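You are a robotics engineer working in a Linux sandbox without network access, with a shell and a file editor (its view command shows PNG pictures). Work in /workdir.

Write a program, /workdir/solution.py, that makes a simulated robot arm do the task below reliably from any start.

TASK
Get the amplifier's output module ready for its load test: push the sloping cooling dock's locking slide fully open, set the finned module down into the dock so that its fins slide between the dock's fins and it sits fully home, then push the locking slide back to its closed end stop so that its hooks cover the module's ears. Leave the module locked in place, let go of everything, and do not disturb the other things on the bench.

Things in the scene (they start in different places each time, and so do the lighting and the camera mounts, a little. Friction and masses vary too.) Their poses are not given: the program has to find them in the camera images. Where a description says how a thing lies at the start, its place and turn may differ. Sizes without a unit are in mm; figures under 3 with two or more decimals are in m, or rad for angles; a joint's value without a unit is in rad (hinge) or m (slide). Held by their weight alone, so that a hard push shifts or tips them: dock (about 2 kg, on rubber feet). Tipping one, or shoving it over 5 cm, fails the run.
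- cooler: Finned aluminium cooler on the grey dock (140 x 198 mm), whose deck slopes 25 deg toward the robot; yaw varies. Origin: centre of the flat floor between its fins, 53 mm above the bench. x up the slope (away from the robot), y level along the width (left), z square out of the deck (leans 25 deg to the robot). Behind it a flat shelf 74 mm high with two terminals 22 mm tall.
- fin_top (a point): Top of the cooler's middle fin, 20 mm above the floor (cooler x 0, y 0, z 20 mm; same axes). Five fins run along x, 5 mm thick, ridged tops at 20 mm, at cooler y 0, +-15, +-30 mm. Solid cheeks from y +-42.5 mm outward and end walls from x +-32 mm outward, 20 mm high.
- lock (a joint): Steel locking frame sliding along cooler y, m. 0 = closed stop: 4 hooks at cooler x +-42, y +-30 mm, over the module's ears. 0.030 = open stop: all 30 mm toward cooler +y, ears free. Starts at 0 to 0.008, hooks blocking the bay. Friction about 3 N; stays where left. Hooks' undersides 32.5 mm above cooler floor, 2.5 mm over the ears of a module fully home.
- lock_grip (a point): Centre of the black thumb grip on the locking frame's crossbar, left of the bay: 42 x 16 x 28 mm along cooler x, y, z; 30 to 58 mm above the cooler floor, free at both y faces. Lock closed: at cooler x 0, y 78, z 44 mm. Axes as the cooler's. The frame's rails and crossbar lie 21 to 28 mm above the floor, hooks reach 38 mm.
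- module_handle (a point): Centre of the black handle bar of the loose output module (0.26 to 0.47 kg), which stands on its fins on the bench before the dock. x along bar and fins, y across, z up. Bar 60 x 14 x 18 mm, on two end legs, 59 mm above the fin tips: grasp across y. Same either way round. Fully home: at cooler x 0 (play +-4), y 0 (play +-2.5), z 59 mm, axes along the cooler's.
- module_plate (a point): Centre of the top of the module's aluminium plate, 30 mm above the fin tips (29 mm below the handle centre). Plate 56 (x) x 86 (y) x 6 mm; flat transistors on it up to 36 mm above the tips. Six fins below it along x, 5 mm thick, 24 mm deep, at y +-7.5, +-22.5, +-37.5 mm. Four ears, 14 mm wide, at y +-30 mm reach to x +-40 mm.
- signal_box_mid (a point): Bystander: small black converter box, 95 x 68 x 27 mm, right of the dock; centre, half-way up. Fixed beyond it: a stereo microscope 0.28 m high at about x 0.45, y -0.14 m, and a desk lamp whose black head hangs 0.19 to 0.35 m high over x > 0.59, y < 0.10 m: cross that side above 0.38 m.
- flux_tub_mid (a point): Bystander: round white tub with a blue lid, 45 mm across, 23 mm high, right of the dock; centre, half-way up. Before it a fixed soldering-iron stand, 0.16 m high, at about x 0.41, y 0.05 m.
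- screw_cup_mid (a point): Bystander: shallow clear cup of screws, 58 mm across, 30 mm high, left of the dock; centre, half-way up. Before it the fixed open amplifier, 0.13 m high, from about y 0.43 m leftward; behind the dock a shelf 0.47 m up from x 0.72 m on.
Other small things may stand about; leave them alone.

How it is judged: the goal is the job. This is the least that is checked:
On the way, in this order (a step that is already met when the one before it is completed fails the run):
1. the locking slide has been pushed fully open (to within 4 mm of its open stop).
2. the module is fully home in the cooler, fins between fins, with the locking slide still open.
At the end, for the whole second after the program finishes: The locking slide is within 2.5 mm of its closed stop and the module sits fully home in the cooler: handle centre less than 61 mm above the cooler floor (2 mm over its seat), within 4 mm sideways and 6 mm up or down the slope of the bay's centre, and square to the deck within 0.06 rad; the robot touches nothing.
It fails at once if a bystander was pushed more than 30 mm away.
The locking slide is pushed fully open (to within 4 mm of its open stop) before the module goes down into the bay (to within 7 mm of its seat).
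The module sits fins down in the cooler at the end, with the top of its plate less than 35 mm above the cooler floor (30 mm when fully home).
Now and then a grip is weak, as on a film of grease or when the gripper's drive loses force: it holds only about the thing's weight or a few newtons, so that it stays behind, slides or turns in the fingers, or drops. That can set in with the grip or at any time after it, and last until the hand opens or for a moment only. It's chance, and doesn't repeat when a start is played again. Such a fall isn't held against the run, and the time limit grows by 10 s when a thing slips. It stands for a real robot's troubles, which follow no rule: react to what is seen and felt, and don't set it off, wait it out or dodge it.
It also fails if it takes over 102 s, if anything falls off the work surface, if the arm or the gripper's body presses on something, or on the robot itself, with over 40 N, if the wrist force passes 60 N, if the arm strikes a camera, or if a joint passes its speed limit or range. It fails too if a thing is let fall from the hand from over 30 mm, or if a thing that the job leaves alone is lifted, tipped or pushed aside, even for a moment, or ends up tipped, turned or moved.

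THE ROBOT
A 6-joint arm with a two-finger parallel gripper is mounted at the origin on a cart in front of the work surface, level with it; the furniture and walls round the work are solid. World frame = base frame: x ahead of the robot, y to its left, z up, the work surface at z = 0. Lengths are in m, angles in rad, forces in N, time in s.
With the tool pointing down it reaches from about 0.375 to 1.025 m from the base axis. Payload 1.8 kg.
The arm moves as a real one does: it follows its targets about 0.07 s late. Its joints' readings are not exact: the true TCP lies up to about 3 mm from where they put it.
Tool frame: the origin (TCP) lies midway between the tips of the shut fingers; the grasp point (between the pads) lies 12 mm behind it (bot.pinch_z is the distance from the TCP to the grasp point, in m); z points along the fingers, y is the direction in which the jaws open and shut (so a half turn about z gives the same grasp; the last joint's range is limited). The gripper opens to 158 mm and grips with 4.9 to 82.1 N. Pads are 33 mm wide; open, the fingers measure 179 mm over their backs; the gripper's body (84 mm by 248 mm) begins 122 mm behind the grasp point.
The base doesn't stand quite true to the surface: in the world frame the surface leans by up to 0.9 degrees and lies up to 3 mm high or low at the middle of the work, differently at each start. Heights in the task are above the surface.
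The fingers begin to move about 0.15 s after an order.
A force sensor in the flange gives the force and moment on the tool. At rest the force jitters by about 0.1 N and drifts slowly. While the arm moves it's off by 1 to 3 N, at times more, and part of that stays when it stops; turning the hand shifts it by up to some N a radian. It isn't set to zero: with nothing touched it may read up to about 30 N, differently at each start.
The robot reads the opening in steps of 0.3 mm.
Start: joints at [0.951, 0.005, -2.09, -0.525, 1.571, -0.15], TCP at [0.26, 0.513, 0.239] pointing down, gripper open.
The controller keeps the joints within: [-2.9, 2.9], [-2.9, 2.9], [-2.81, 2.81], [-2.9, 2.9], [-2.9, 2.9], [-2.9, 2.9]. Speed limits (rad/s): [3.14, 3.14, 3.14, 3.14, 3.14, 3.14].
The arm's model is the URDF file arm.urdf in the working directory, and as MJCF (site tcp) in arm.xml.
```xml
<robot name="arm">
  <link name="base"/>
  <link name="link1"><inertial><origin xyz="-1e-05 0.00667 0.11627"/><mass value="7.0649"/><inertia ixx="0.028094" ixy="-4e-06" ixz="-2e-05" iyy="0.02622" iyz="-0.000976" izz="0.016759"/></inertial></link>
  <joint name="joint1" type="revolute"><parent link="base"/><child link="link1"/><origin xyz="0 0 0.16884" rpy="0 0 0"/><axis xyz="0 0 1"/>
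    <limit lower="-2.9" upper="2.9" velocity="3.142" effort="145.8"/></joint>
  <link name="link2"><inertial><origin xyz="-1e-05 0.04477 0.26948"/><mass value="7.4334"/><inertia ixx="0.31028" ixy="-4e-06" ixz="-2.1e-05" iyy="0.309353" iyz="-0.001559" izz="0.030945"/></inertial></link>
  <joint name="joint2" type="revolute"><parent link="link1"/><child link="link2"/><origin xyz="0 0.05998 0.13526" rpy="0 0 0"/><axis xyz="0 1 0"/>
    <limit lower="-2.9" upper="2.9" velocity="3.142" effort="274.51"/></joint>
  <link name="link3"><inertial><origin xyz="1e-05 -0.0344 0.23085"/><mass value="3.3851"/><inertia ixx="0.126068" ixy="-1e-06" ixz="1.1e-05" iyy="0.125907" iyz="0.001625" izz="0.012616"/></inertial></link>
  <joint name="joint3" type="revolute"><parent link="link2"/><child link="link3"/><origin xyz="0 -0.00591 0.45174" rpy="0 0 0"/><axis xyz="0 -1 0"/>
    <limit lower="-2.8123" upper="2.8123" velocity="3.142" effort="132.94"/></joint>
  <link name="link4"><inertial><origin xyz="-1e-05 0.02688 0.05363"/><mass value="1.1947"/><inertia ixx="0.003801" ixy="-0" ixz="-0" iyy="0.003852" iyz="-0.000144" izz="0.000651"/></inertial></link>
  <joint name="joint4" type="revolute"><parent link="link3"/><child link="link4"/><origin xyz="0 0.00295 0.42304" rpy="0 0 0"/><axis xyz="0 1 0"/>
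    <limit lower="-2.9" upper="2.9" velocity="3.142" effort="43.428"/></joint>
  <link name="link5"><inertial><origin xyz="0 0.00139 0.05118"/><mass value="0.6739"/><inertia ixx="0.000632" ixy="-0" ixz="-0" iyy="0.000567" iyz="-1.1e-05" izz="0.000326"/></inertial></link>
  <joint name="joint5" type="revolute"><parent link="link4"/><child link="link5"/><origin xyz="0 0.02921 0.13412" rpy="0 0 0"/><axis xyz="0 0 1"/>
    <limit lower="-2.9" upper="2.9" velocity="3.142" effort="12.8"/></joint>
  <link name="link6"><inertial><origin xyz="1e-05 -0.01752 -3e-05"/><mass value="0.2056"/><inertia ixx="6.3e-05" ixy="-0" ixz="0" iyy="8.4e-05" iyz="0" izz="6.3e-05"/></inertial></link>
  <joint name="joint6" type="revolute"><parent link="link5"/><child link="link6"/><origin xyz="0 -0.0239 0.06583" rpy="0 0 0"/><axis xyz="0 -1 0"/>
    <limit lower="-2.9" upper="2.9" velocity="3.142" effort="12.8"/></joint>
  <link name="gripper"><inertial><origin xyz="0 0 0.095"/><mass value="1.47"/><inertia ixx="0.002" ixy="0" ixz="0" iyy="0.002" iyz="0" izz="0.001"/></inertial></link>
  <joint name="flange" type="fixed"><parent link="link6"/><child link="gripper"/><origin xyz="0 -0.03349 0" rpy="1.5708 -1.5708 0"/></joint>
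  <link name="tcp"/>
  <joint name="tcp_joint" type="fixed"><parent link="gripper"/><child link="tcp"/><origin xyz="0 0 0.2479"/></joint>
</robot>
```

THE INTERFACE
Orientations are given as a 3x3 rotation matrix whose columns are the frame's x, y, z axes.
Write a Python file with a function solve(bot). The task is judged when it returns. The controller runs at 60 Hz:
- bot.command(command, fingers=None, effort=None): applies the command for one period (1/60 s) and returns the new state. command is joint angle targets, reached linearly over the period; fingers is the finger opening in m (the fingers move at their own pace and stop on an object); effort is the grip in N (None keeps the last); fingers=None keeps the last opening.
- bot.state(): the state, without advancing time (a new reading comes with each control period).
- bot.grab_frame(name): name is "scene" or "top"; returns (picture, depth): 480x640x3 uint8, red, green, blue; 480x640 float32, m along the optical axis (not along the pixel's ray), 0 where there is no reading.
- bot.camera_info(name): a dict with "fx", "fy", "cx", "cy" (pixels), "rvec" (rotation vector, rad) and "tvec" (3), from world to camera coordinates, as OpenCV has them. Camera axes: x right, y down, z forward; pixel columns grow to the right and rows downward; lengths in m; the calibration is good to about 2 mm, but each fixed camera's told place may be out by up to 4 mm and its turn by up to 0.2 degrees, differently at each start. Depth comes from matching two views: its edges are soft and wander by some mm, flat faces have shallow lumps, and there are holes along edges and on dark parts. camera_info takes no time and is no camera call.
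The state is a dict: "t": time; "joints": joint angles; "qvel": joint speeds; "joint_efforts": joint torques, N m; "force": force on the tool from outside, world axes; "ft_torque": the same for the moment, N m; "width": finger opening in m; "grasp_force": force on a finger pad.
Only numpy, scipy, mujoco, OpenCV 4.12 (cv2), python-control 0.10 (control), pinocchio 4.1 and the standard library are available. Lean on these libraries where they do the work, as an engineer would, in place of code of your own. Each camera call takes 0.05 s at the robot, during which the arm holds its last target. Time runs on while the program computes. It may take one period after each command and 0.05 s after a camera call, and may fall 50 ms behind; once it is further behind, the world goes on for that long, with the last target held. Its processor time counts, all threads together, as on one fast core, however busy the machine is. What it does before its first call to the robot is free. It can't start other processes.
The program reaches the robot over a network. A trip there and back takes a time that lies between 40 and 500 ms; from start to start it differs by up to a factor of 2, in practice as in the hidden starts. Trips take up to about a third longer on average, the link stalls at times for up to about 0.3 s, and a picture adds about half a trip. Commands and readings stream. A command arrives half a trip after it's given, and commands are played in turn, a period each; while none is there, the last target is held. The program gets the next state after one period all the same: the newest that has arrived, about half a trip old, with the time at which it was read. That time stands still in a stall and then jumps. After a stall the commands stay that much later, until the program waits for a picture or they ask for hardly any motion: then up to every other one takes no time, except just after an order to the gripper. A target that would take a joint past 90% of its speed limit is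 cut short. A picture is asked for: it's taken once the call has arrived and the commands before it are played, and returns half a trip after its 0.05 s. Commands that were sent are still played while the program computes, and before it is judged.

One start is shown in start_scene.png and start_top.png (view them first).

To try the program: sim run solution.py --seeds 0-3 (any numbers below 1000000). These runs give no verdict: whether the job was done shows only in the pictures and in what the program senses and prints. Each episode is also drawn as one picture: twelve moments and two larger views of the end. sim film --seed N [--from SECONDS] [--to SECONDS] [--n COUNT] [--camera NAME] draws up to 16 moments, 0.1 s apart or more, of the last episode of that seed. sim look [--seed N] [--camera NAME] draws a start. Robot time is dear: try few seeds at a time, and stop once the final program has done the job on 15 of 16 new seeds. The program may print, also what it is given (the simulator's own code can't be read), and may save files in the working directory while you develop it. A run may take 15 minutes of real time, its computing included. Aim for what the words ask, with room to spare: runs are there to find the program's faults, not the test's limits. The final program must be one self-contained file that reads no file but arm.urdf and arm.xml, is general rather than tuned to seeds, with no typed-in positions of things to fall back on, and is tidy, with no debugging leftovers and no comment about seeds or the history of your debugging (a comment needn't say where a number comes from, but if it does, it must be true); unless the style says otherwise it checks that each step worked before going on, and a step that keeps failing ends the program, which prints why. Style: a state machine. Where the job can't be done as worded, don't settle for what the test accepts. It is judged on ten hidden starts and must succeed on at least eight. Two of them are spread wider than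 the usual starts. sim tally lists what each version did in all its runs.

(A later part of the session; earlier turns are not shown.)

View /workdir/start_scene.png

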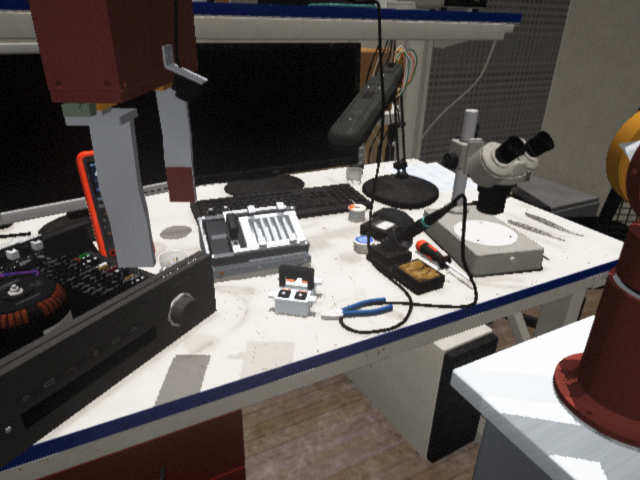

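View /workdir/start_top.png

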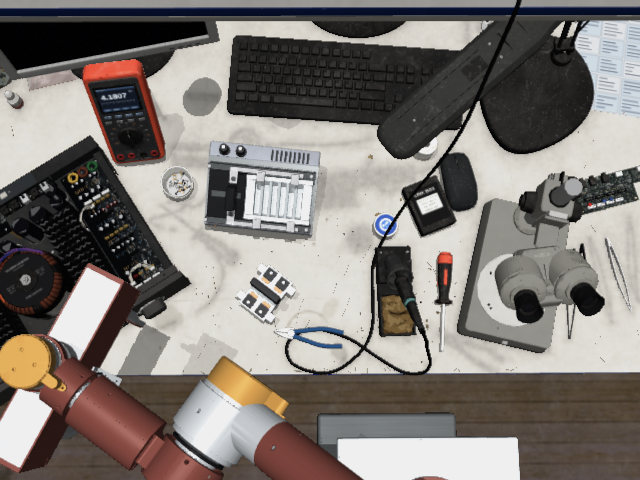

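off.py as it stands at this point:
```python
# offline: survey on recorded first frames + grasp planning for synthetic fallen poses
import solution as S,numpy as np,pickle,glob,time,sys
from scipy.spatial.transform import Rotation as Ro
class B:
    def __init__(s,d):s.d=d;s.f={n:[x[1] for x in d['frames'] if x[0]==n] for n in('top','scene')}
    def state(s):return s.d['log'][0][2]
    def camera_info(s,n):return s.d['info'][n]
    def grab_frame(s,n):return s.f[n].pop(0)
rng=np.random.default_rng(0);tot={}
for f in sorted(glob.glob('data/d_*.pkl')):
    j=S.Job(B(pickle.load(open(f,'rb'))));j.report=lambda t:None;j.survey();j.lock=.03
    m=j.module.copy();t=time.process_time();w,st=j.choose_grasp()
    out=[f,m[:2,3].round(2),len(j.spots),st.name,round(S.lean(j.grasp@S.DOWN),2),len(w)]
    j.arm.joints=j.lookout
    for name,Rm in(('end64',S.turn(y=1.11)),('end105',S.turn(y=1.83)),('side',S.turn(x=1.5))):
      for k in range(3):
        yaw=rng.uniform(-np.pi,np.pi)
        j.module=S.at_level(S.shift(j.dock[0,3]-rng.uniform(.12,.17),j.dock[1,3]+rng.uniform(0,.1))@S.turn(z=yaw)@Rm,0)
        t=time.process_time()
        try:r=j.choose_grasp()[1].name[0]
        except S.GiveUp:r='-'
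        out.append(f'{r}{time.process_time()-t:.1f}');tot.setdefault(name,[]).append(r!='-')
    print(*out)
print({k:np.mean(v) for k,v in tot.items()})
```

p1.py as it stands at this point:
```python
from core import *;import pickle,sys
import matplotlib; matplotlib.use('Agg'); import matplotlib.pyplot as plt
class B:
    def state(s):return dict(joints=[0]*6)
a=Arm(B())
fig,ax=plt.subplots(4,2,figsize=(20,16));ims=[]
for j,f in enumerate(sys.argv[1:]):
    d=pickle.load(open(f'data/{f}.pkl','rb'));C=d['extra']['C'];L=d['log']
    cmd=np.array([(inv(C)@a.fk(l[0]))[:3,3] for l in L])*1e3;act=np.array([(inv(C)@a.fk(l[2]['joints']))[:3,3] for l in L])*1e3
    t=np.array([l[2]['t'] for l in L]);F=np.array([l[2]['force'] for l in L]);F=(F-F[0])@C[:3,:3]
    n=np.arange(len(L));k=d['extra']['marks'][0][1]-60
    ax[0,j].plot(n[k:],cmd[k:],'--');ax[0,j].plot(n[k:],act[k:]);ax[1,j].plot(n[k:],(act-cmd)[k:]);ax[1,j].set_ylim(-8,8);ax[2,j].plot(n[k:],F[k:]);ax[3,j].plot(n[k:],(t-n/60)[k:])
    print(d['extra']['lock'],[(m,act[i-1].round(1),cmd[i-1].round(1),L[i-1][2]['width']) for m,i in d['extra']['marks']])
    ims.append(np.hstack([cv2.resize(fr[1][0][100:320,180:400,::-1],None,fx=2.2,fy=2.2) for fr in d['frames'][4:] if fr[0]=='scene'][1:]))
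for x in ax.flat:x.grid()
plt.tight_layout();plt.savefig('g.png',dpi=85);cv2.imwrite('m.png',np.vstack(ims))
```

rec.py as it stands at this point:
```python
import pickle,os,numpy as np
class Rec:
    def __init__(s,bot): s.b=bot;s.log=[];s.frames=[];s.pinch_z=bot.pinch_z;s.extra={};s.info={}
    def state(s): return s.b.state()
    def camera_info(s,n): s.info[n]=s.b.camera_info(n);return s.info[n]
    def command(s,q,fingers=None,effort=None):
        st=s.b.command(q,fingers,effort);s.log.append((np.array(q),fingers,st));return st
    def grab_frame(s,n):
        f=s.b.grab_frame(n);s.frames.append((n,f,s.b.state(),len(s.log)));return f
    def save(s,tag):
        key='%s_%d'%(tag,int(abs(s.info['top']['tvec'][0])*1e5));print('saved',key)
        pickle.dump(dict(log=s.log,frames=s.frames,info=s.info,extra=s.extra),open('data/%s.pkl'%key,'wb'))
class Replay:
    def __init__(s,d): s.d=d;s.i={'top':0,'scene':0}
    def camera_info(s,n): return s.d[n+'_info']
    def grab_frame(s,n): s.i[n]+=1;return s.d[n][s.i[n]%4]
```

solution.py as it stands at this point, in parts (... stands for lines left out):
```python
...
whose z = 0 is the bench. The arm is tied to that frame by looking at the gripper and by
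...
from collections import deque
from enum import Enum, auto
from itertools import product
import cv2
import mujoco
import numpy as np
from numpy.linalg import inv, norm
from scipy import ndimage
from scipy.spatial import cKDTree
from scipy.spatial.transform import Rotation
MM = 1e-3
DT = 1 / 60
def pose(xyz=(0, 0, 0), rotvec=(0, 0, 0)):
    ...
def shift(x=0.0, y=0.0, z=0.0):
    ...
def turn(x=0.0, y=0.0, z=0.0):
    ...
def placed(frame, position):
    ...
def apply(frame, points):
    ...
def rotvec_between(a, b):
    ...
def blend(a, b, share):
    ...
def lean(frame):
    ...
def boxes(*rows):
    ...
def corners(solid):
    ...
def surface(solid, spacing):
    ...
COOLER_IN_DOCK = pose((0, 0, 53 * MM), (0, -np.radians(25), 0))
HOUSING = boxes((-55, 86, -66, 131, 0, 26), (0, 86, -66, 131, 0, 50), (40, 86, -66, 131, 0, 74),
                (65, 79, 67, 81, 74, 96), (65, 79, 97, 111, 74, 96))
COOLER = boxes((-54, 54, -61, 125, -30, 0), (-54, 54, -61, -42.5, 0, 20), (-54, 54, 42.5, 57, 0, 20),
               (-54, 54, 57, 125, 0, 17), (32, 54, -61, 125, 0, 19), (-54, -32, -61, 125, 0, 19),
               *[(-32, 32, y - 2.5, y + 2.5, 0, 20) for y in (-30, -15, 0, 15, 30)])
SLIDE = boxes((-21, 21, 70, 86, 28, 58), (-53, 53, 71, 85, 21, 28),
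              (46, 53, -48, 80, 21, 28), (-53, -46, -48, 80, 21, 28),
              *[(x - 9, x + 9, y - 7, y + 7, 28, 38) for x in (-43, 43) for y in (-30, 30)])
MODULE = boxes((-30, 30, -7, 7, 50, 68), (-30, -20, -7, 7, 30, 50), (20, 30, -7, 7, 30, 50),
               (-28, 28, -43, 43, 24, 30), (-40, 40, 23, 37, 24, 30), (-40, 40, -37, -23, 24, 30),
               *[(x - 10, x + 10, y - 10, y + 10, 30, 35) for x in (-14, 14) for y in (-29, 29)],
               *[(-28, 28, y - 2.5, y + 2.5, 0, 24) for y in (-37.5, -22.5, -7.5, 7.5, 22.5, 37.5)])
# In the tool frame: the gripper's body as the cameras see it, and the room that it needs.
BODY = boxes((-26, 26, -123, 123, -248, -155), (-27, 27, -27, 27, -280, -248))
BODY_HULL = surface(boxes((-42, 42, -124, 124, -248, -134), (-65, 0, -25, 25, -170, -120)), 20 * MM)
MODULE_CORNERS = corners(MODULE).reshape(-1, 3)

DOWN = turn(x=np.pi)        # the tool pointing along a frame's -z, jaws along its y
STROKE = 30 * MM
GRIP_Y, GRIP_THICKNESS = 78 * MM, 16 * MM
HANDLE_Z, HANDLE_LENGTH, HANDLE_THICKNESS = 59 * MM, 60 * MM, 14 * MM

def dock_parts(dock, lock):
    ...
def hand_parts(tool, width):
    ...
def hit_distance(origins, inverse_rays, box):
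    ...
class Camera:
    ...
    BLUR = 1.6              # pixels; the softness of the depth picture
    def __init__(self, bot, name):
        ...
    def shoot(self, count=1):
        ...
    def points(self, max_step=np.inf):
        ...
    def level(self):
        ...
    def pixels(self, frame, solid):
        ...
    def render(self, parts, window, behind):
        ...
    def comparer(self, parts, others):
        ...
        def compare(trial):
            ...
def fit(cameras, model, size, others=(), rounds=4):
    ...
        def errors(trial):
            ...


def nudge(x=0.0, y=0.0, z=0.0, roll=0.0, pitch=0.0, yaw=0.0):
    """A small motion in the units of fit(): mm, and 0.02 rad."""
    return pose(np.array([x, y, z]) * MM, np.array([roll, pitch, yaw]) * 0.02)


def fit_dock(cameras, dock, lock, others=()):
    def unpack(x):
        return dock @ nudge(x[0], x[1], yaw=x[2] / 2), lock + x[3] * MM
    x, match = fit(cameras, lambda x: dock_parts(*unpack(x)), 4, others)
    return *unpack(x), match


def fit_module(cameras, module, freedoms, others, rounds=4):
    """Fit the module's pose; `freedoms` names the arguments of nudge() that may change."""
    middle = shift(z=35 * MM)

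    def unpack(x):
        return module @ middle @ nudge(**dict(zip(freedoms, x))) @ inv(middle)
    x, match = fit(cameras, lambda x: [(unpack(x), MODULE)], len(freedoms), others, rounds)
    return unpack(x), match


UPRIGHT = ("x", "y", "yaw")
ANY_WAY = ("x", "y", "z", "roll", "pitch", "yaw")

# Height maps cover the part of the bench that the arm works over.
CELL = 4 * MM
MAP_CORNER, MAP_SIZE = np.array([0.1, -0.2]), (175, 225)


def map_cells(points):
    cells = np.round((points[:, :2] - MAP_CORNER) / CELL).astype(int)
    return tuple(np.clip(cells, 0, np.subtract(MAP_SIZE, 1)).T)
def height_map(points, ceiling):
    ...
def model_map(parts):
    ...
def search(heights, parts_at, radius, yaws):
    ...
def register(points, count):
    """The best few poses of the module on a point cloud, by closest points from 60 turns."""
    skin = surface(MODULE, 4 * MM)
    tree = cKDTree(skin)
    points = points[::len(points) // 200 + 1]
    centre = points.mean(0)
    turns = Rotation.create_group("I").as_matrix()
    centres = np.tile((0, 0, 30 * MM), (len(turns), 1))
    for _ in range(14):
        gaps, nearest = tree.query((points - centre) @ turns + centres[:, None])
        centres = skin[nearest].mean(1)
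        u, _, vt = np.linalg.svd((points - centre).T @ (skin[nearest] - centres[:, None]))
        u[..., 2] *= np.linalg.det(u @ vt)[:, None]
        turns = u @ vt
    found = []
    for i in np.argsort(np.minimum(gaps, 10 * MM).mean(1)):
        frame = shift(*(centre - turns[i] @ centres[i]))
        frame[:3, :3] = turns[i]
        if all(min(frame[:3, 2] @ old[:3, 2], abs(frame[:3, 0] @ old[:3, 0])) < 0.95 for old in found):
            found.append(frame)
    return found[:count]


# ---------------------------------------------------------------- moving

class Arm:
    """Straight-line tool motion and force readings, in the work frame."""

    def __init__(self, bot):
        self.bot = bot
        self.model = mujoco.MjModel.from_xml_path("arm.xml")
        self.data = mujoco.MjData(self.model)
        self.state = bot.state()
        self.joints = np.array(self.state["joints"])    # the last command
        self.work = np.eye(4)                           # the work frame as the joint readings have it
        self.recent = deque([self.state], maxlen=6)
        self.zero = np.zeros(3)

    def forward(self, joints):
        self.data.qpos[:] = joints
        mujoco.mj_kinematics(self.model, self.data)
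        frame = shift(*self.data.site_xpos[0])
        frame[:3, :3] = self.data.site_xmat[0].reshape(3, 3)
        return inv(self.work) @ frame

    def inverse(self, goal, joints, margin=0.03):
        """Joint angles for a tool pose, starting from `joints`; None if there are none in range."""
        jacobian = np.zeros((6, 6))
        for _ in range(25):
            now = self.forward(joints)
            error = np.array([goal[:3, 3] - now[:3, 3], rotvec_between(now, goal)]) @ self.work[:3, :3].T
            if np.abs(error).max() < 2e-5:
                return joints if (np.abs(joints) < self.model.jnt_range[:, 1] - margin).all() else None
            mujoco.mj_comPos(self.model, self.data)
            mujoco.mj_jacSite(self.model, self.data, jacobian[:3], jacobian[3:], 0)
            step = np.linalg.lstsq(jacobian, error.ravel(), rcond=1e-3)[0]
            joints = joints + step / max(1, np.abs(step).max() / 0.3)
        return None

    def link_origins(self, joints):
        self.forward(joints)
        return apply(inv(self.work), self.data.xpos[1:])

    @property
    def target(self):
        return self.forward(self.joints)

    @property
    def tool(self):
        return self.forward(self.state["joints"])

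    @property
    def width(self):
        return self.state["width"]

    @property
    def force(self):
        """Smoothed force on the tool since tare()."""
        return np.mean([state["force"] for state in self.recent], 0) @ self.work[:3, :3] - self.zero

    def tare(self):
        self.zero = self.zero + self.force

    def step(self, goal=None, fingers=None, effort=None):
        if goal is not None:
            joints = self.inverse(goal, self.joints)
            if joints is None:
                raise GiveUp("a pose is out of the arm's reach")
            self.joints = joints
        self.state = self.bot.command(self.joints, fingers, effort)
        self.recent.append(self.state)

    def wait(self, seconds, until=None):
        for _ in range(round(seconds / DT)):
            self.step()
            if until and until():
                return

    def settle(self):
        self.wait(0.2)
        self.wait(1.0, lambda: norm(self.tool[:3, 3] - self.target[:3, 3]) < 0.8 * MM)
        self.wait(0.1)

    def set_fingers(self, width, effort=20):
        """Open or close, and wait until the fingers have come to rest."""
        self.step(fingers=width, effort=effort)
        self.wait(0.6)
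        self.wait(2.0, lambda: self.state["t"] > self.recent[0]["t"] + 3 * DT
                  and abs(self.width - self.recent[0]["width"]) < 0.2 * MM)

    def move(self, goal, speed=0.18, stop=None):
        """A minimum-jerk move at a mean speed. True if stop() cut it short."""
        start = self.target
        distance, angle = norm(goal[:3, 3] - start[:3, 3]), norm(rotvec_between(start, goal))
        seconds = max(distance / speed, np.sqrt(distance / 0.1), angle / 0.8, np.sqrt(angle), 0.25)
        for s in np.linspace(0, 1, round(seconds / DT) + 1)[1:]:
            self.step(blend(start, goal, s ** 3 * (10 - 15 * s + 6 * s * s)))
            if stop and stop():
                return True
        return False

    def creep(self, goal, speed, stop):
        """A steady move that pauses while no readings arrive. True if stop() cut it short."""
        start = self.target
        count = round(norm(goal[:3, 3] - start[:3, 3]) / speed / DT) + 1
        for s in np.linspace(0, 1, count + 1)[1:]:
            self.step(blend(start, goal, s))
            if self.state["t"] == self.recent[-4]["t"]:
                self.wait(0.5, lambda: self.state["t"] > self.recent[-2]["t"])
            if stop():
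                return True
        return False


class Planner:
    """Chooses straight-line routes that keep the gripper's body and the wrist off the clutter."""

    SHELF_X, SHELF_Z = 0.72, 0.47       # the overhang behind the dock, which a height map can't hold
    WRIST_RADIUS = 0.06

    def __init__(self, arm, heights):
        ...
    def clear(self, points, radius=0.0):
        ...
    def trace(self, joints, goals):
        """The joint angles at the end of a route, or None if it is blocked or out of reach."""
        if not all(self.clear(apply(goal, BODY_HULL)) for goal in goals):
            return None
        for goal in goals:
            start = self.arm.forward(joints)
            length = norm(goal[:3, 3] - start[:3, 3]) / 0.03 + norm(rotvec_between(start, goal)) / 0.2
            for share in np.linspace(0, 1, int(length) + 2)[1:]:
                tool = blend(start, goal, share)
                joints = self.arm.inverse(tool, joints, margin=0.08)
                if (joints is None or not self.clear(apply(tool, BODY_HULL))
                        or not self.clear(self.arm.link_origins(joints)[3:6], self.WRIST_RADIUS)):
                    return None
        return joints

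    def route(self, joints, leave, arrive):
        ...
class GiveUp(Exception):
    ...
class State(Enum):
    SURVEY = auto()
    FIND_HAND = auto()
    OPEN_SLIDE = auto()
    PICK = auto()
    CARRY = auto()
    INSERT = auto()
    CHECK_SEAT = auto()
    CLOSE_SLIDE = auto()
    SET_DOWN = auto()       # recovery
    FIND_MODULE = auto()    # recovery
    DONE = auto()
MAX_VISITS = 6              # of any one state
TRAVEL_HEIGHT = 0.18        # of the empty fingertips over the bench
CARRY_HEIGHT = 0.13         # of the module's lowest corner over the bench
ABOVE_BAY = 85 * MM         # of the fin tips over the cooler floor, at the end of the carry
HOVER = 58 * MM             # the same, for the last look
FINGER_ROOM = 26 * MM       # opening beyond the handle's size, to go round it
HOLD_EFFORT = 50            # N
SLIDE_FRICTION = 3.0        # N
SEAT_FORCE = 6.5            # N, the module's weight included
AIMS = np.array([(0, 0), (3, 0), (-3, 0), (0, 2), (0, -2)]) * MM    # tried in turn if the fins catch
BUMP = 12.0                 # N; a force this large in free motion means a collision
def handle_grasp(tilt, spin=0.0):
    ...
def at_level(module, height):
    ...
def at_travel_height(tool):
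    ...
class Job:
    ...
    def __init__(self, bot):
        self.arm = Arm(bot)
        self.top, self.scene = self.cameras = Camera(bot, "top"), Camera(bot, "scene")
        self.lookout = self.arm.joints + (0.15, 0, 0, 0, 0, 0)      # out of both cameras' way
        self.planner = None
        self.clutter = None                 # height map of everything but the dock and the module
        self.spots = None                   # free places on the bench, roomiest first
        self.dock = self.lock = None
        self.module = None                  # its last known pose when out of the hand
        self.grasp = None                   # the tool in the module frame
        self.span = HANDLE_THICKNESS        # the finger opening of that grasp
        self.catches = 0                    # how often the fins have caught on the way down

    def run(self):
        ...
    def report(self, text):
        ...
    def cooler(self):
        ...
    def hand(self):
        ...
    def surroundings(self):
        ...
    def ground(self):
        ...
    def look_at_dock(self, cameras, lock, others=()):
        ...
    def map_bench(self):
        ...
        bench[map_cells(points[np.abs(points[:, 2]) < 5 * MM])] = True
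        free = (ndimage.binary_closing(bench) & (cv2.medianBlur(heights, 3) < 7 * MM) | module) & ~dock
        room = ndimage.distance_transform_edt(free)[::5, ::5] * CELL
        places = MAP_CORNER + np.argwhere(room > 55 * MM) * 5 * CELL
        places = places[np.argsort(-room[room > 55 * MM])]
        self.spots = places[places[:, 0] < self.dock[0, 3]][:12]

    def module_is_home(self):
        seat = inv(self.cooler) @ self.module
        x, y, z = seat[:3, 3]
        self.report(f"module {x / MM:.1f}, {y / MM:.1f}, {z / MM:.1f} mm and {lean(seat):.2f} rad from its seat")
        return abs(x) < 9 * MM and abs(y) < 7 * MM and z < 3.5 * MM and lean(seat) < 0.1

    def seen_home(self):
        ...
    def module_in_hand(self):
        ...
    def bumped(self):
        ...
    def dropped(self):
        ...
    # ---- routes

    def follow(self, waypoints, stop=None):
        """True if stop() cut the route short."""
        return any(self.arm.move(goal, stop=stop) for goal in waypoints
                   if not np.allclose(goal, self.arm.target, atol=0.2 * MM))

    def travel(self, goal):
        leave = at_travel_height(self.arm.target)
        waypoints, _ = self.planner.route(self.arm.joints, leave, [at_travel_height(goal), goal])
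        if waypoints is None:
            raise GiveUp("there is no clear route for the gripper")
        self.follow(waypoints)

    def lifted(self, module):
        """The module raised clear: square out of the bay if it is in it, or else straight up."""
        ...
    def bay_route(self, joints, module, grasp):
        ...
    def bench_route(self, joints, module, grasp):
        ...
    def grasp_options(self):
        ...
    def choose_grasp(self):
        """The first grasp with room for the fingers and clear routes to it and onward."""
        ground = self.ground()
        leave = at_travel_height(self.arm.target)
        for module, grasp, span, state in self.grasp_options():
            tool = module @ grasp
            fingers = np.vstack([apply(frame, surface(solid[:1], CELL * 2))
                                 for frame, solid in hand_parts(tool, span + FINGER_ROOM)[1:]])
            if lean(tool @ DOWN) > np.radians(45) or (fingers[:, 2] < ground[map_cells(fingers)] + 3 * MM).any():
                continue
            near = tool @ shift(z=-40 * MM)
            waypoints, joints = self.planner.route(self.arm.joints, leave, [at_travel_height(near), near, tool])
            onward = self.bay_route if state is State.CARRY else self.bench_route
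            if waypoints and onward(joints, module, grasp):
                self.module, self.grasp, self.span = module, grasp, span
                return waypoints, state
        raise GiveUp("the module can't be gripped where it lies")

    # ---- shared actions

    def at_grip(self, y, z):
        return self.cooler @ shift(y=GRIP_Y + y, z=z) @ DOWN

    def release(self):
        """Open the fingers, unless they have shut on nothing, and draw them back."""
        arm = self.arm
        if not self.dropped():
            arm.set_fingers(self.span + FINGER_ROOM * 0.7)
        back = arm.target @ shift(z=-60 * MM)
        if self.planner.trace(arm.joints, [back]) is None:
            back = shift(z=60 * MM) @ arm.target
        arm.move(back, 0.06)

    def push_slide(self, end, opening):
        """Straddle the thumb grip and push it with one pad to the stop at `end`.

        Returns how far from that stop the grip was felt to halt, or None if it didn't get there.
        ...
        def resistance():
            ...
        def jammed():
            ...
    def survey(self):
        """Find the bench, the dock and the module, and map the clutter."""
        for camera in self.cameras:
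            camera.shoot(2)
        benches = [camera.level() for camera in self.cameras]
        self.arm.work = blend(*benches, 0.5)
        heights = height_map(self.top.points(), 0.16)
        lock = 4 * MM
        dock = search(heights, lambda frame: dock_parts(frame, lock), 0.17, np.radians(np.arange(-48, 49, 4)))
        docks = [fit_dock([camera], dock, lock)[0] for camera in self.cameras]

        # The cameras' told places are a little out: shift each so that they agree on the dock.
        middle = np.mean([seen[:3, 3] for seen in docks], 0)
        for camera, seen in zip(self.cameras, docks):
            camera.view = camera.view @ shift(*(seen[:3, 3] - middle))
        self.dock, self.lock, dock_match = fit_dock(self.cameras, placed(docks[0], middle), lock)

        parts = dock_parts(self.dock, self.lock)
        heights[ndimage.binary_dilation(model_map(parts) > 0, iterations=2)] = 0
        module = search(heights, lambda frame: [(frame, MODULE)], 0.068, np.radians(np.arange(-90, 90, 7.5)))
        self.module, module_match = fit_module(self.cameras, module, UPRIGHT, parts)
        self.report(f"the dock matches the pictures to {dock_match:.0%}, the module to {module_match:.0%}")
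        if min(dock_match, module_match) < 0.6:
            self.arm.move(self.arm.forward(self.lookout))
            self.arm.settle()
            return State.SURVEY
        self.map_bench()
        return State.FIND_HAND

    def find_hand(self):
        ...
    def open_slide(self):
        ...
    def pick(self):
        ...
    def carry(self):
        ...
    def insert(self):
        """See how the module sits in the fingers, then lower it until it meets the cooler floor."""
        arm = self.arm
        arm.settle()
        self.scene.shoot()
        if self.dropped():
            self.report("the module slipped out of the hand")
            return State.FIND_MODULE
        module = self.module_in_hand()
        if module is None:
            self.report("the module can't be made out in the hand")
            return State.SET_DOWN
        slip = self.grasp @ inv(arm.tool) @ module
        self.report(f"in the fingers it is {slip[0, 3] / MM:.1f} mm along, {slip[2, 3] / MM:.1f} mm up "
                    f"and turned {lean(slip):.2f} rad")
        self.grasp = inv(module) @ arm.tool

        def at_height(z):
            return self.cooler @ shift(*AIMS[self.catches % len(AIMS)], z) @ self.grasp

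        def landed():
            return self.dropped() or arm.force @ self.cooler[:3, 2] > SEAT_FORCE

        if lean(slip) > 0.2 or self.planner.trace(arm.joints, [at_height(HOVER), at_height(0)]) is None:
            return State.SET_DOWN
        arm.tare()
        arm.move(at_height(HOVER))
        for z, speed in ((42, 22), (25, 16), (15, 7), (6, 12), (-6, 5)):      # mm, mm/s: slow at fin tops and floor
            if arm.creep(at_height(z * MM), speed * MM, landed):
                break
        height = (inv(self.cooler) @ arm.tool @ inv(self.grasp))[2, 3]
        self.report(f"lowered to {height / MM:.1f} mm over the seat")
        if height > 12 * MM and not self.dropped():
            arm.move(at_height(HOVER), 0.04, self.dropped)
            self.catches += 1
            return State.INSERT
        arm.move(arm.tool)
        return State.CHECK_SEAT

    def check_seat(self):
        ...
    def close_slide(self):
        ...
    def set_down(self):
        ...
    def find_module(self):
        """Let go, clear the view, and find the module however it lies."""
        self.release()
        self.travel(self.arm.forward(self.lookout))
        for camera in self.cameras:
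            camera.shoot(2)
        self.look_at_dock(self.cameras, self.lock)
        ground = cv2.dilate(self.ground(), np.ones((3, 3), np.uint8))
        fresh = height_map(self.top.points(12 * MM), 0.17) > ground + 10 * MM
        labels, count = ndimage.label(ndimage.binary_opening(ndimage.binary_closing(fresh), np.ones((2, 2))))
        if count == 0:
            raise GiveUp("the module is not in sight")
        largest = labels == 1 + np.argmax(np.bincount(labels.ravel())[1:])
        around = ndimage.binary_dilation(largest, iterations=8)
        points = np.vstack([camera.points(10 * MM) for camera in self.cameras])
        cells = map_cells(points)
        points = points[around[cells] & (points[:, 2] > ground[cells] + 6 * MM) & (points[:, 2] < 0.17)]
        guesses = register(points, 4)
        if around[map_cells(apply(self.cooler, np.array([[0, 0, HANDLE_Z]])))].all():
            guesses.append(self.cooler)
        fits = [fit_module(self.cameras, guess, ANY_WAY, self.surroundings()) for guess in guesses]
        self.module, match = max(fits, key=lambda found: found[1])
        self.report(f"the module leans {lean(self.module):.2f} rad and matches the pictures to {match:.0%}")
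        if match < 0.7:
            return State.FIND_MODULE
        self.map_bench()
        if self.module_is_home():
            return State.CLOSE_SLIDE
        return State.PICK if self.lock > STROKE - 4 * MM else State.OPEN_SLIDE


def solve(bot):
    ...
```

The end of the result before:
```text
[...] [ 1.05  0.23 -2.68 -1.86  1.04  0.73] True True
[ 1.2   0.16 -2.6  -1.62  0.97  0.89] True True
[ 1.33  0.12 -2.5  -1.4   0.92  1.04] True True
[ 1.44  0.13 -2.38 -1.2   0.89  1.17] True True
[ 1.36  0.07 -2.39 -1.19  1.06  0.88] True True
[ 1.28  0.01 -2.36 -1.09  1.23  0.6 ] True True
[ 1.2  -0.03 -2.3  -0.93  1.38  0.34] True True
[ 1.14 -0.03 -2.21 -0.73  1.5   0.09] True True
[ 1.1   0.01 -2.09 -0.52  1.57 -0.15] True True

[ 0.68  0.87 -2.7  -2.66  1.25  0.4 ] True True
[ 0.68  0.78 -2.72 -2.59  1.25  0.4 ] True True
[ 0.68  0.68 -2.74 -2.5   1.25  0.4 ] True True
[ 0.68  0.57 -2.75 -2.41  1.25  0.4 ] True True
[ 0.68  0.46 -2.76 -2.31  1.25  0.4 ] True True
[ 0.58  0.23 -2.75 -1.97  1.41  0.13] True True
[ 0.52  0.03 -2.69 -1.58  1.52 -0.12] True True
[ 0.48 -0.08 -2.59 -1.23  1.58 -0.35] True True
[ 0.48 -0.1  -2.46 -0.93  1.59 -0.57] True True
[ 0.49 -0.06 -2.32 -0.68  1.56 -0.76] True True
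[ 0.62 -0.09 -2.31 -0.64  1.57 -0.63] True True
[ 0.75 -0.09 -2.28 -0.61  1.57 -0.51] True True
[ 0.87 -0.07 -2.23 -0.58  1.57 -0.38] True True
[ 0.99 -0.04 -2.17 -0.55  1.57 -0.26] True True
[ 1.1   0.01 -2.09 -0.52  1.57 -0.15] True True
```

```bash
cd /workdir; python - <<'E'
s=open('solution.py').read()
def R(a,b):
    global s
    assert s.count(a)==1,a
    s=s.replace(a,b)
R("""MODULE_CORNERS =""","""MODULE_OUTLINE = np.vstack([MODULE[:3], MODULE[4:6], boxes((-28, 28, -41, 41, 0, 32))])    # fins filled in
MODULE_CORNERS =""")
R("skin = surface(MODULE, 4 * MM)","skin = surface(MODULE_OUTLINE, 4 * MM)")
R("for _ in range(14):","for _ in range(20):")
R("""            goal, joints, margin""" if 0 else """                if (joints is None or not self.clear(apply(tool, BODY_HULL))
                        or not self.clear(self.arm.link_origins(joints)[3:6], self.WRIST_RADIUS)):
                    return None
""","""                if joints is None or not self.clear(apply(tool, BODY_HULL)):
                    return None
                wrist = self.arm.link_origins(joints)[3:6]
                if not self.clear(wrist, self.WRIST_RADIUS) or norm(wrist[0, :2]) < self.BASE_ROOM:
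                    return None
""")
R("""    WRIST_RADIUS = 0.06
""","""    WRIST_RADIUS = 0.06
    BASE_ROOM = 0.16                    # between the wrist and the base axis
""")
R("""    def travel(self, goal):
        leave = at_travel_height(self.arm.target)
        waypoints, _ = self.planner.route(self.arm.joints, leave, [at_travel_height(goal), goal])
""","""    def departure(self):
        \"\"\"The empty hand raised to the travel height; outward too, if the arm is cramped.\"\"\"
        up = at_travel_height(self.arm.target)
        if self.planner.trace(self.arm.joints, [up]) is None:
            return shift(*up[:2, 3] / norm(up[:2, 3]) * 60 * MM) @ up
        return up

    def travel(self, goal):
        waypoints, _ = self.planner.route(self.arm.joints, self.departure(), [at_travel_height(goal), goal])
""")
R("""        leave = at_travel_height(self.arm.target)
        for module""","""        leave = self.departure()
        for module""")
a=s.index("        ground = cv2.dilate(self.ground()");b=s.index("        self.report(f\"the module leans")
body=s[a:b]
s=s[:a]+"        self.module, match = self.locate_module()\n"+s[b:]
body=body.replace("register(points, 4)","register(points, 12)").replace("""        fits = [fit_module(self.cameras, guess, ANY_WAY, self.surroundings()) for guess in guesses]
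        self.module, match = max(fits, key=lambda found: found[1])
""","""        others = dock_parts(self.dock, self.lock)
        fits = [(guess, None) for guess in guesses]
        for rounds, keep in ((1, 3), (6, 1)):
            fits = [fit_module(self.cameras, guess, ANY_WAY, others, rounds) for guess, _ in fits]
            fits = sorted(fits, key=lambda found: -found[1])[:keep]
        return fits[0]
""")
R("    def module_is_home(self):",'''    def locate_module(self):
        """The module's pose and match, from the largest new thing in the last pictures."""
'''+body+"\n    def module_is_home(self):")
open('solution.py','w').write(s)
E
sed -i 's/s.frames.append((n,f,/s.frames.append((n,(f[0] if len(s.frames)<16 else None,f[1]) if len(s.frames)<34 else None,/' rec.py
cat > off4.py <<'E'
exec(open('off.py').read().split('rng=')[0])
import cv2
rng=np.random.default_rng(1);res={}
for f in sorted(glob.glob('data/d_*.pkl'))[::2]:
    j=S.Job(B(pickle.load(open(f,'rb'))));j.report=lambda t:None;j.survey()
    W=np.s_[0:480,0:640];bg=[]
    for c in j.cameras:
        up=c.view[:3,2];fl=up@c.view[:3,3]/np.minimum(c.rays@up,-.05);e=c.render(S.dock_parts(j.dock,j.lock),W,fl)
        m=cv2.dilate((c.render([(j.module,S.MODULE)],W,e)<e).astype('u1'),np.ones((13,13)))>0
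        bg.append(np.where(m|(c.depth==0),e,c.depth))
    for name,Rm in(('up',np.eye(4)),('end64',S.turn(y=1.11)),('end105',S.turn(y=1.83)),('side',S.turn(x=1.5)),('inv',S.turn(x=2.35)),('dock',None)):
      for k in range(2):
        if Rm is None:M=j.cooler@S.shift(*rng.uniform(-.02,.02,2),.035)@S.turn(*rng.normal(0,.2,3))
        else:M=S.at_level(S.shift(*j.spots[rng.integers(len(j.spots))])@S.turn(z=rng.uniform(-3.14,3.14))@Rm@S.shift(z=-.03),0)
        for c,b in zip(j.cameras,bg):
            D=c.render([(M,S.MODULE)],W,b);m=cv2.dilate((D<b).astype('u1'),np.ones((9,9)))>0
            c.depth=np.where(m,cv2.GaussianBlur(D,(0,0),1.6)+rng.normal(0,.002,D.shape),b).astype('f4')
        t=time.process_time();G,q=j.locate_module();E=S.inv(M)@G
        res.setdefault(name,[]).append(f"{'ok' if S.lean(E)<.1 and abs(E[0,0])>.99 and S.norm(E[:3,3])<.004 else 'BAD'}{q:.2f}")
print(time.process_time()-t)
for k,v in res.items():print(k,*v)
for f in ('d_21143','d_20116','d_21750','d_21860','d_18808'):
    d=pickle.load(open(f'data/{f}.pkl','rb'));j=S.Job(B(d));j.report=lambda t:None;j.survey()
    e=[e for e in d['extra']['ev'] if 'leans' in e[0]][0];fr=d['frames'][e[2]-4:e[2]];j.dock,j.lock=e[3]['dock'],e[3]['lock']
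    j.top.depth=fr[0][1][1];j.scene.depth=fr[2][1][1];G,q=j.locate_module();print(f,e[0],S.lean(G),q)
E
cat > off5.py <<'E'
exec(open('off.py').read().split('rng=')[0])
import cv2,collections
rng=np.random.default_rng(1);res=collections.Counter()
j=S.Job(B(pickle.load(open('data/d_21455.pkl','rb'))));j.report=lambda t:None;j.survey();q0=j.arm.joints.copy();a=j.arm
def follow(w,stop=None):a.joints=j.planner.trace(a.joints,w)
j.follow=follow
for i in range(400):
    j.dock=S.pose((rng.uniform(.53,.65),rng.uniform(.12,.34),0),(0,0,rng.uniform(-.35,.35)));j.lock=.03
    dm=S.model_map(S.dock_parts(j.dock,0))
    while 1:
        j.module=S.pose((rng.uniform(.32,.6),rng.uniform(.1,.42),0),(0,0,rng.uniform(-3.14,3.14)));mm=S.model_map([(j.module,S.MODULE)])
        if not (S.ndimage.binary_dilation(mm>0,iterations=3)&(np.maximum(dm,j.clutter)>.02)).any():break
    j.planner=S.Planner(a,np.maximum(np.maximum(dm,mm),j.clutter));a.joints=q0;m=j.module
    try:
        st='travel';j.travel(j.at_grip(0,.11));st='slide';follow([j.at_grip(0,.042),j.at_grip(.045,.042),j.at_grip(.035,.11)])
        if a.joints is None:raise S.GiveUp
        st='grasp';w,s=j.choose_grasp();r=(s.name,round(S.lean(j.grasp@S.DOWN),1))
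    except S.GiveUp:r=st
    res[r]+=1
    if isinstance(r,str):print(r,j.dock[:2,3].round(2),j.dock[1,0].round(2),m[:2,3].round(2),m[:2,1].round(1))
print(res)
E
export OMP_NUM_THREADS=1; python off4.py > o4.txt 2>&1 & python off5.py; wait; cat o4.txt
```

```text
slide [0.63 0.13] 0.23 [0.37 0.22] [0.9 0.4]
grasp [0.61 0.16] -0.07 [0.32 0.18] [0.5 0.9]
slide [0.63 0.15] 0.25 [0.44 0.19] [0.8 0.6]
slide [0.62 0.14] 0.31 [0.59 0.37] [ 0.1 -1. ]
slide [0.61 0.13] 0.28 [0.48 0.31] [0.5 0.8]
slide [0.62 0.14] 0.1 [0.48 0.34] [-0.3 -0.9]
slide [0.64 0.13] 0.26 [0.41 0.17] [-0.3 -1. ]
slide [0.62 0.12] 0.1 [0.39 0.32] [-0.1 -1. ]
slide [0.64 0.13] -0.2 [0.37 0.38] [-0.5 -0.8]
slide [0.61 0.12] 0.16 [0.53 0.36] [-0.8  0.6]
slide [0.64 0.12] -0.32 [0.34 0.37] [0.8 0.7]
slide [0.61 0.13] 0.3 [0.38 0.38] [-0.  1.]
slide [0.62 0.14] 0.25 [0.48 0.24] [-0.4  0.9]
grasp [0.65 0.18] 0.28 [0.32 0.17] [-0.6 -0.8]
Counter({('CARRY', np.float64(0.0)): 330, ('CARRY', np.float64(0.2)): 35, ('CARRY', np.float64(0.4)): 12, 'slide': 12, ('SET_DOWN', np.float64(0.0)): 8, 'grasp': 2, ('CARRY', np.float64(0.6)): 1})
0.9441809699999908
up ok1.00 ok1.00 ok0.96 ok1.00 ok1.00 ok1.00 ok1.00 ok1.00 ok1.00 ok1.00 ok1.00 ok0.94 ok0.99 ok1.00 ok1.00 ok0.99 ok0.97 ok0.73 ok0.96 ok0.95
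end64 BAD0.86 ok0.94 ok0.95 ok0.90 BAD0.42 ok1.00 ok1.00 ok1.00 ok1.00 ok0.98 ok1.00 ok0.99 ok0.99 ok0.99 ok1.00 ok0.96 ok0.97 ok0.99 ok0.75 ok0.88
end105 ok1.00 ok0.94 ok0.99 ok0.94 ok1.00 ok1.00 ok1.00 ok1.00 ok1.00 ok1.00 ok1.00 ok1.00 ok1.00 ok0.97 ok1.00 ok1.00 ok0.99 ok0.86 ok0.96 ok0.82
side ok1.00 ok0.96 ok0.91 ok0.89 ok0.98 ok1.00 BAD0.52 ok1.00 ok1.00 BAD0.52 ok1.00 BAD0.54 ok0.98 ok0.99 ok1.00 ok0.98 ok0.94 ok0.75 ok1.00 ok0.94
inv ok1.00 ok0.99 ok1.00 ok0.96 ok1.00 ok1.00 ok1.00 ok1.00 ok0.99 ok1.00 ok0.99 ok1.00 ok0.97 ok1.00 ok1.00 BAD0.59 ok0.72 ok0.99 ok0.83 ok0.94
dock ok0.93 ok0.90 ok0.93 ok0.93 ok0.92 ok0.93 ok0.93 ok0.92 ok0.91 ok0.91 ok0.93 ok0.92 ok0.91 ok0.94 ok0.92 ok0.90 ok0.93 ok0.92 ok0.95 ok0.93
d_21143 the module leans 1.71 rad and matches the pictures to 45% 1.7788058620279268 0.6526826484018264
d_20116 the module leans 2.34 rad and matches the pictures to 88% 2.404255310921674 0.6586870681145114
d_21750 the module leans 1.09 rad and matches the pictures to 87% 1.0930713552846136 0.8728219054084635
d_21860 the module leans 0.40 rad and matches the pictures to 83% 0.40335007690565755 0.8417656169334021
d_18808 the module leans 0.40 rad and matches the pictures to 90% 0.38776104777567977 0.8768768768768769
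```

```bash
cd /workdir; python - <<'E'
s=open('solution.py').read()
def R(a,b):
    global s
    assert s.count(a)==1,a
    s=s.replace(a,b)
R("""        others = dock_parts(self.dock, self.lock)
        fits = [(guess, None) for guess in guesses]
        for rounds, keep in ((1, 3), (6, 1)):
            fits = [fit_module(self.cameras, guess, ANY_WAY, others, rounds) for guess, _ in fits]
            fits = sorted(fits, key=lambda found: -found[1])[:keep]
        return fits[0]
""","""        others = dock_parts(self.dock, self.lock)
        module, match = best_module_fit(self.cameras, guesses, others)
        if match < 0.8:         # perhaps the right place, but the wrong way up
            quarter_turns = Rotation.create_group("O").as_rotvec()
            guesses = [module @ MODULE_MIDDLE @ turn(*rotvec) @ inv(MODULE_MIDDLE) for rotvec in quarter_turns]
            module, match = best_module_fit(self.cameras, guesses, others)
        return module, match
""")
R("""    middle = shift(z=35 * MM)

    def unpack(x):
        return module @ middle @ nudge(**dict(zip(freedoms, x))) @ inv(middle)
""","""    def unpack(x):
        return module @ MODULE_MIDDLE @ nudge(**dict(zip(freedoms, x))) @ inv(MODULE_MIDDLE)
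""")
R("MODULE_CORNERS =","MODULE_MIDDLE = shift(z=30 * MM)\nMODULE_CORNERS =")
R("centres = np.tile((0, 0, 30 * MM), (len(turns), 1))","centres = np.tile(MODULE_MIDDLE[:3, 3], (len(turns), 1))")
R("""

UPRIGHT = ("x", "y", "yaw")
ANY_WAY = ("x", "y", "z", "roll", "pitch", "yaw")

""","""

def best_module_fit(cameras, guesses, others):
    \"\"\"Fit every guess roughly and the best few fully; returns the best pose and its match.\"\"\"
    fits = [(guess, 0) for guess in guesses]
    for rounds, keep in ((1, 3), (6, 1)):
        fits = [fit_module(cameras, guess, ANY_WAY, others, rounds) for guess, _ in fits]
        fits = sorted(fits, key=lambda found: -found[1])[:keep]
    return fits[0]


""")
R("""def fit_dock(""","""UPRIGHT = ("x", "y", "yaw")
ANY_WAY = ("x", "y", "z", "roll", "pitch", "yaw")


def fit_dock(""")
R("""    def at_grip(self, y, z):
        return self.cooler @ shift(y=GRIP_Y + y, z=z) @ DOWN
""","""    def at_grip(self, y, z):
        \"\"\"The tool over the thumb grip of a slide at y, its tip z over the cooler floor.\"\"\"
        return self.cooler @ shift(y=GRIP_Y + y, z=z) @ turn(y=self.push_tilt) @ DOWN

    def choose_push_tilt(self):
        \"\"\"Lean the hand back from square to the deck as far as the clutter behind the dock needs.\"\"\"
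        for self.push_tilt in np.radians([0, -8, -16]):
            stroke = [self.at_grip(y * MM, z * MM) for y, z in ((0, 110), (-8, 42), (42, 42), (35, 110))]
            if self.planner.trace(self.arm.joints, stroke) is not None:
                return
        raise GiveUp("there is no room for the gripper at the slide")
""")
R("""        self.map_bench()
        return State.FIND_HAND""","""        self.map_bench()
        self.choose_push_tilt()
        return State.FIND_HAND""")
R("""        self.catches = 0 ""","""        self.push_tilt = 0.0
        self.catches = 0 """)
R("""        if lean(slip) > 0.2 or self.planner.trace(arm.joints, [at_height(HOVER), at_height(0)]) is None:
            return""","""        turned = lean(slip) > 0.01
        if lean(slip) > 0.2 or turned and self.planner.trace(arm.joints, [at_height(0)]) is None:
            return""")
open('solution.py','w').write(s)
s=open('off5.py').read()
s=s.replace("st='travel';j.travel","st='tilt';j.choose_push_tilt();st='travel';j.travel").replace("r=(s.name,","r=(round(j.push_tilt,2),s.name,")
open('off5.py','w').write(s)
E
export OMP_NUM_THREADS=1; python off4.py > o4.txt 2>&1 & python off5.py; wait; cat o4.txt
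```

```text
grasp [0.61 0.16] -0.07 [0.32 0.18] [0.5 0.9]
tilt [0.64 0.13] 0.26 [0.41 0.17] [-0.3 -1. ]
grasp [0.65 0.18] 0.28 [0.32 0.17] [-0.6 -0.8]
Counter({(np.float64(0.0), 'CARRY', np.float64(0.0)): 330, (np.float64(0.0), 'CARRY', np.float64(0.2)): 34, (np.float64(0.0), 'CARRY', np.float64(0.4)): 10, (np.float64(-0.14), 'CARRY', np.float64(0.2)): 8, (np.float64(0.0), 'SET_DOWN', np.float64(0.0)): 7, (np.float64(-0.28), 'CARRY', np.float64(0.4)): 4, (np.float64(-0.14), 'CARRY', np.float64(0.4)): 2, 'grasp': 2, (np.float64(-0.14), 'SET_DOWN', np.float64(0.0)): 1, 'tilt': 1, (np.float64(0.0), 'CARRY', np.float64(0.6)): 1})
1.6335021440000048
up ok1.00 ok1.00 ok0.96 ok1.00 ok1.00 ok1.00 ok1.00 ok1.00 ok1.00 ok1.00 ok1.00 ok0.94 ok0.99 ok1.00 ok1.00 ok0.99 ok0.97 ok0.73 ok0.96 ok0.95
end64 BAD0.87 ok0.94 ok0.94 ok0.90 BAD0.43 ok1.00 ok1.00 ok1.00 ok1.00 ok0.98 ok1.00 ok0.99 ok0.99 ok0.99 ok1.00 ok0.96 ok0.97 ok0.99 ok0.75 ok0.88
end105 ok1.00 ok0.94 ok0.99 ok0.94 ok1.00 ok1.00 ok1.00 ok1.00 ok1.00 ok1.00 ok1.00 ok1.00 ok1.00 ok0.96 ok1.00 ok1.00 ok0.99 ok0.86 ok0.96 ok0.82
side ok1.00 ok0.96 ok0.91 ok0.90 ok0.98 ok1.00 ok1.00 ok1.00 ok1.00 BAD0.58 ok1.00 BAD0.57 ok0.98 ok0.98 ok1.00 ok0.98 ok0.94 ok0.75 ok1.00 ok0.94
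inv ok1.00 ok0.99 ok1.00 ok0.96 ok1.00 ok1.00 ok1.00 ok1.00 ok0.99 ok1.00 ok1.00 ok1.00 ok0.97 ok1.00 ok1.00 ok1.00 ok0.72 ok0.99 ok0.83 ok0.94
dock ok0.94 ok0.91 ok0.93 ok0.93 ok0.92 ok0.93 ok0.93 ok0.92 ok0.91 ok0.91 ok0.93 ok0.92 ok0.91 ok0.93 ok0.92 ok0.90 ok0.94 ok0.92 ok0.95 ok0.93
d_21143 the module leans 1.71 rad and matches the pictures to 45% 1.813178550906538 0.7305025996533796
d_20116 the module leans 2.34 rad and matches the pictures to 88% 2.337904613632826 0.89179548156956
d_21750 the module leans 1.09 rad and matches the pictures to 87% 1.090422645849017 0.872562358276644
d_21860 the module leans 0.40 rad and matches the pictures to 83% 0.39339282959422733 0.8397534668721109
d_18808 the module leans 0.40 rad and matches the pictures to 90% 0.4025724123095693 0.8783308195072901
```

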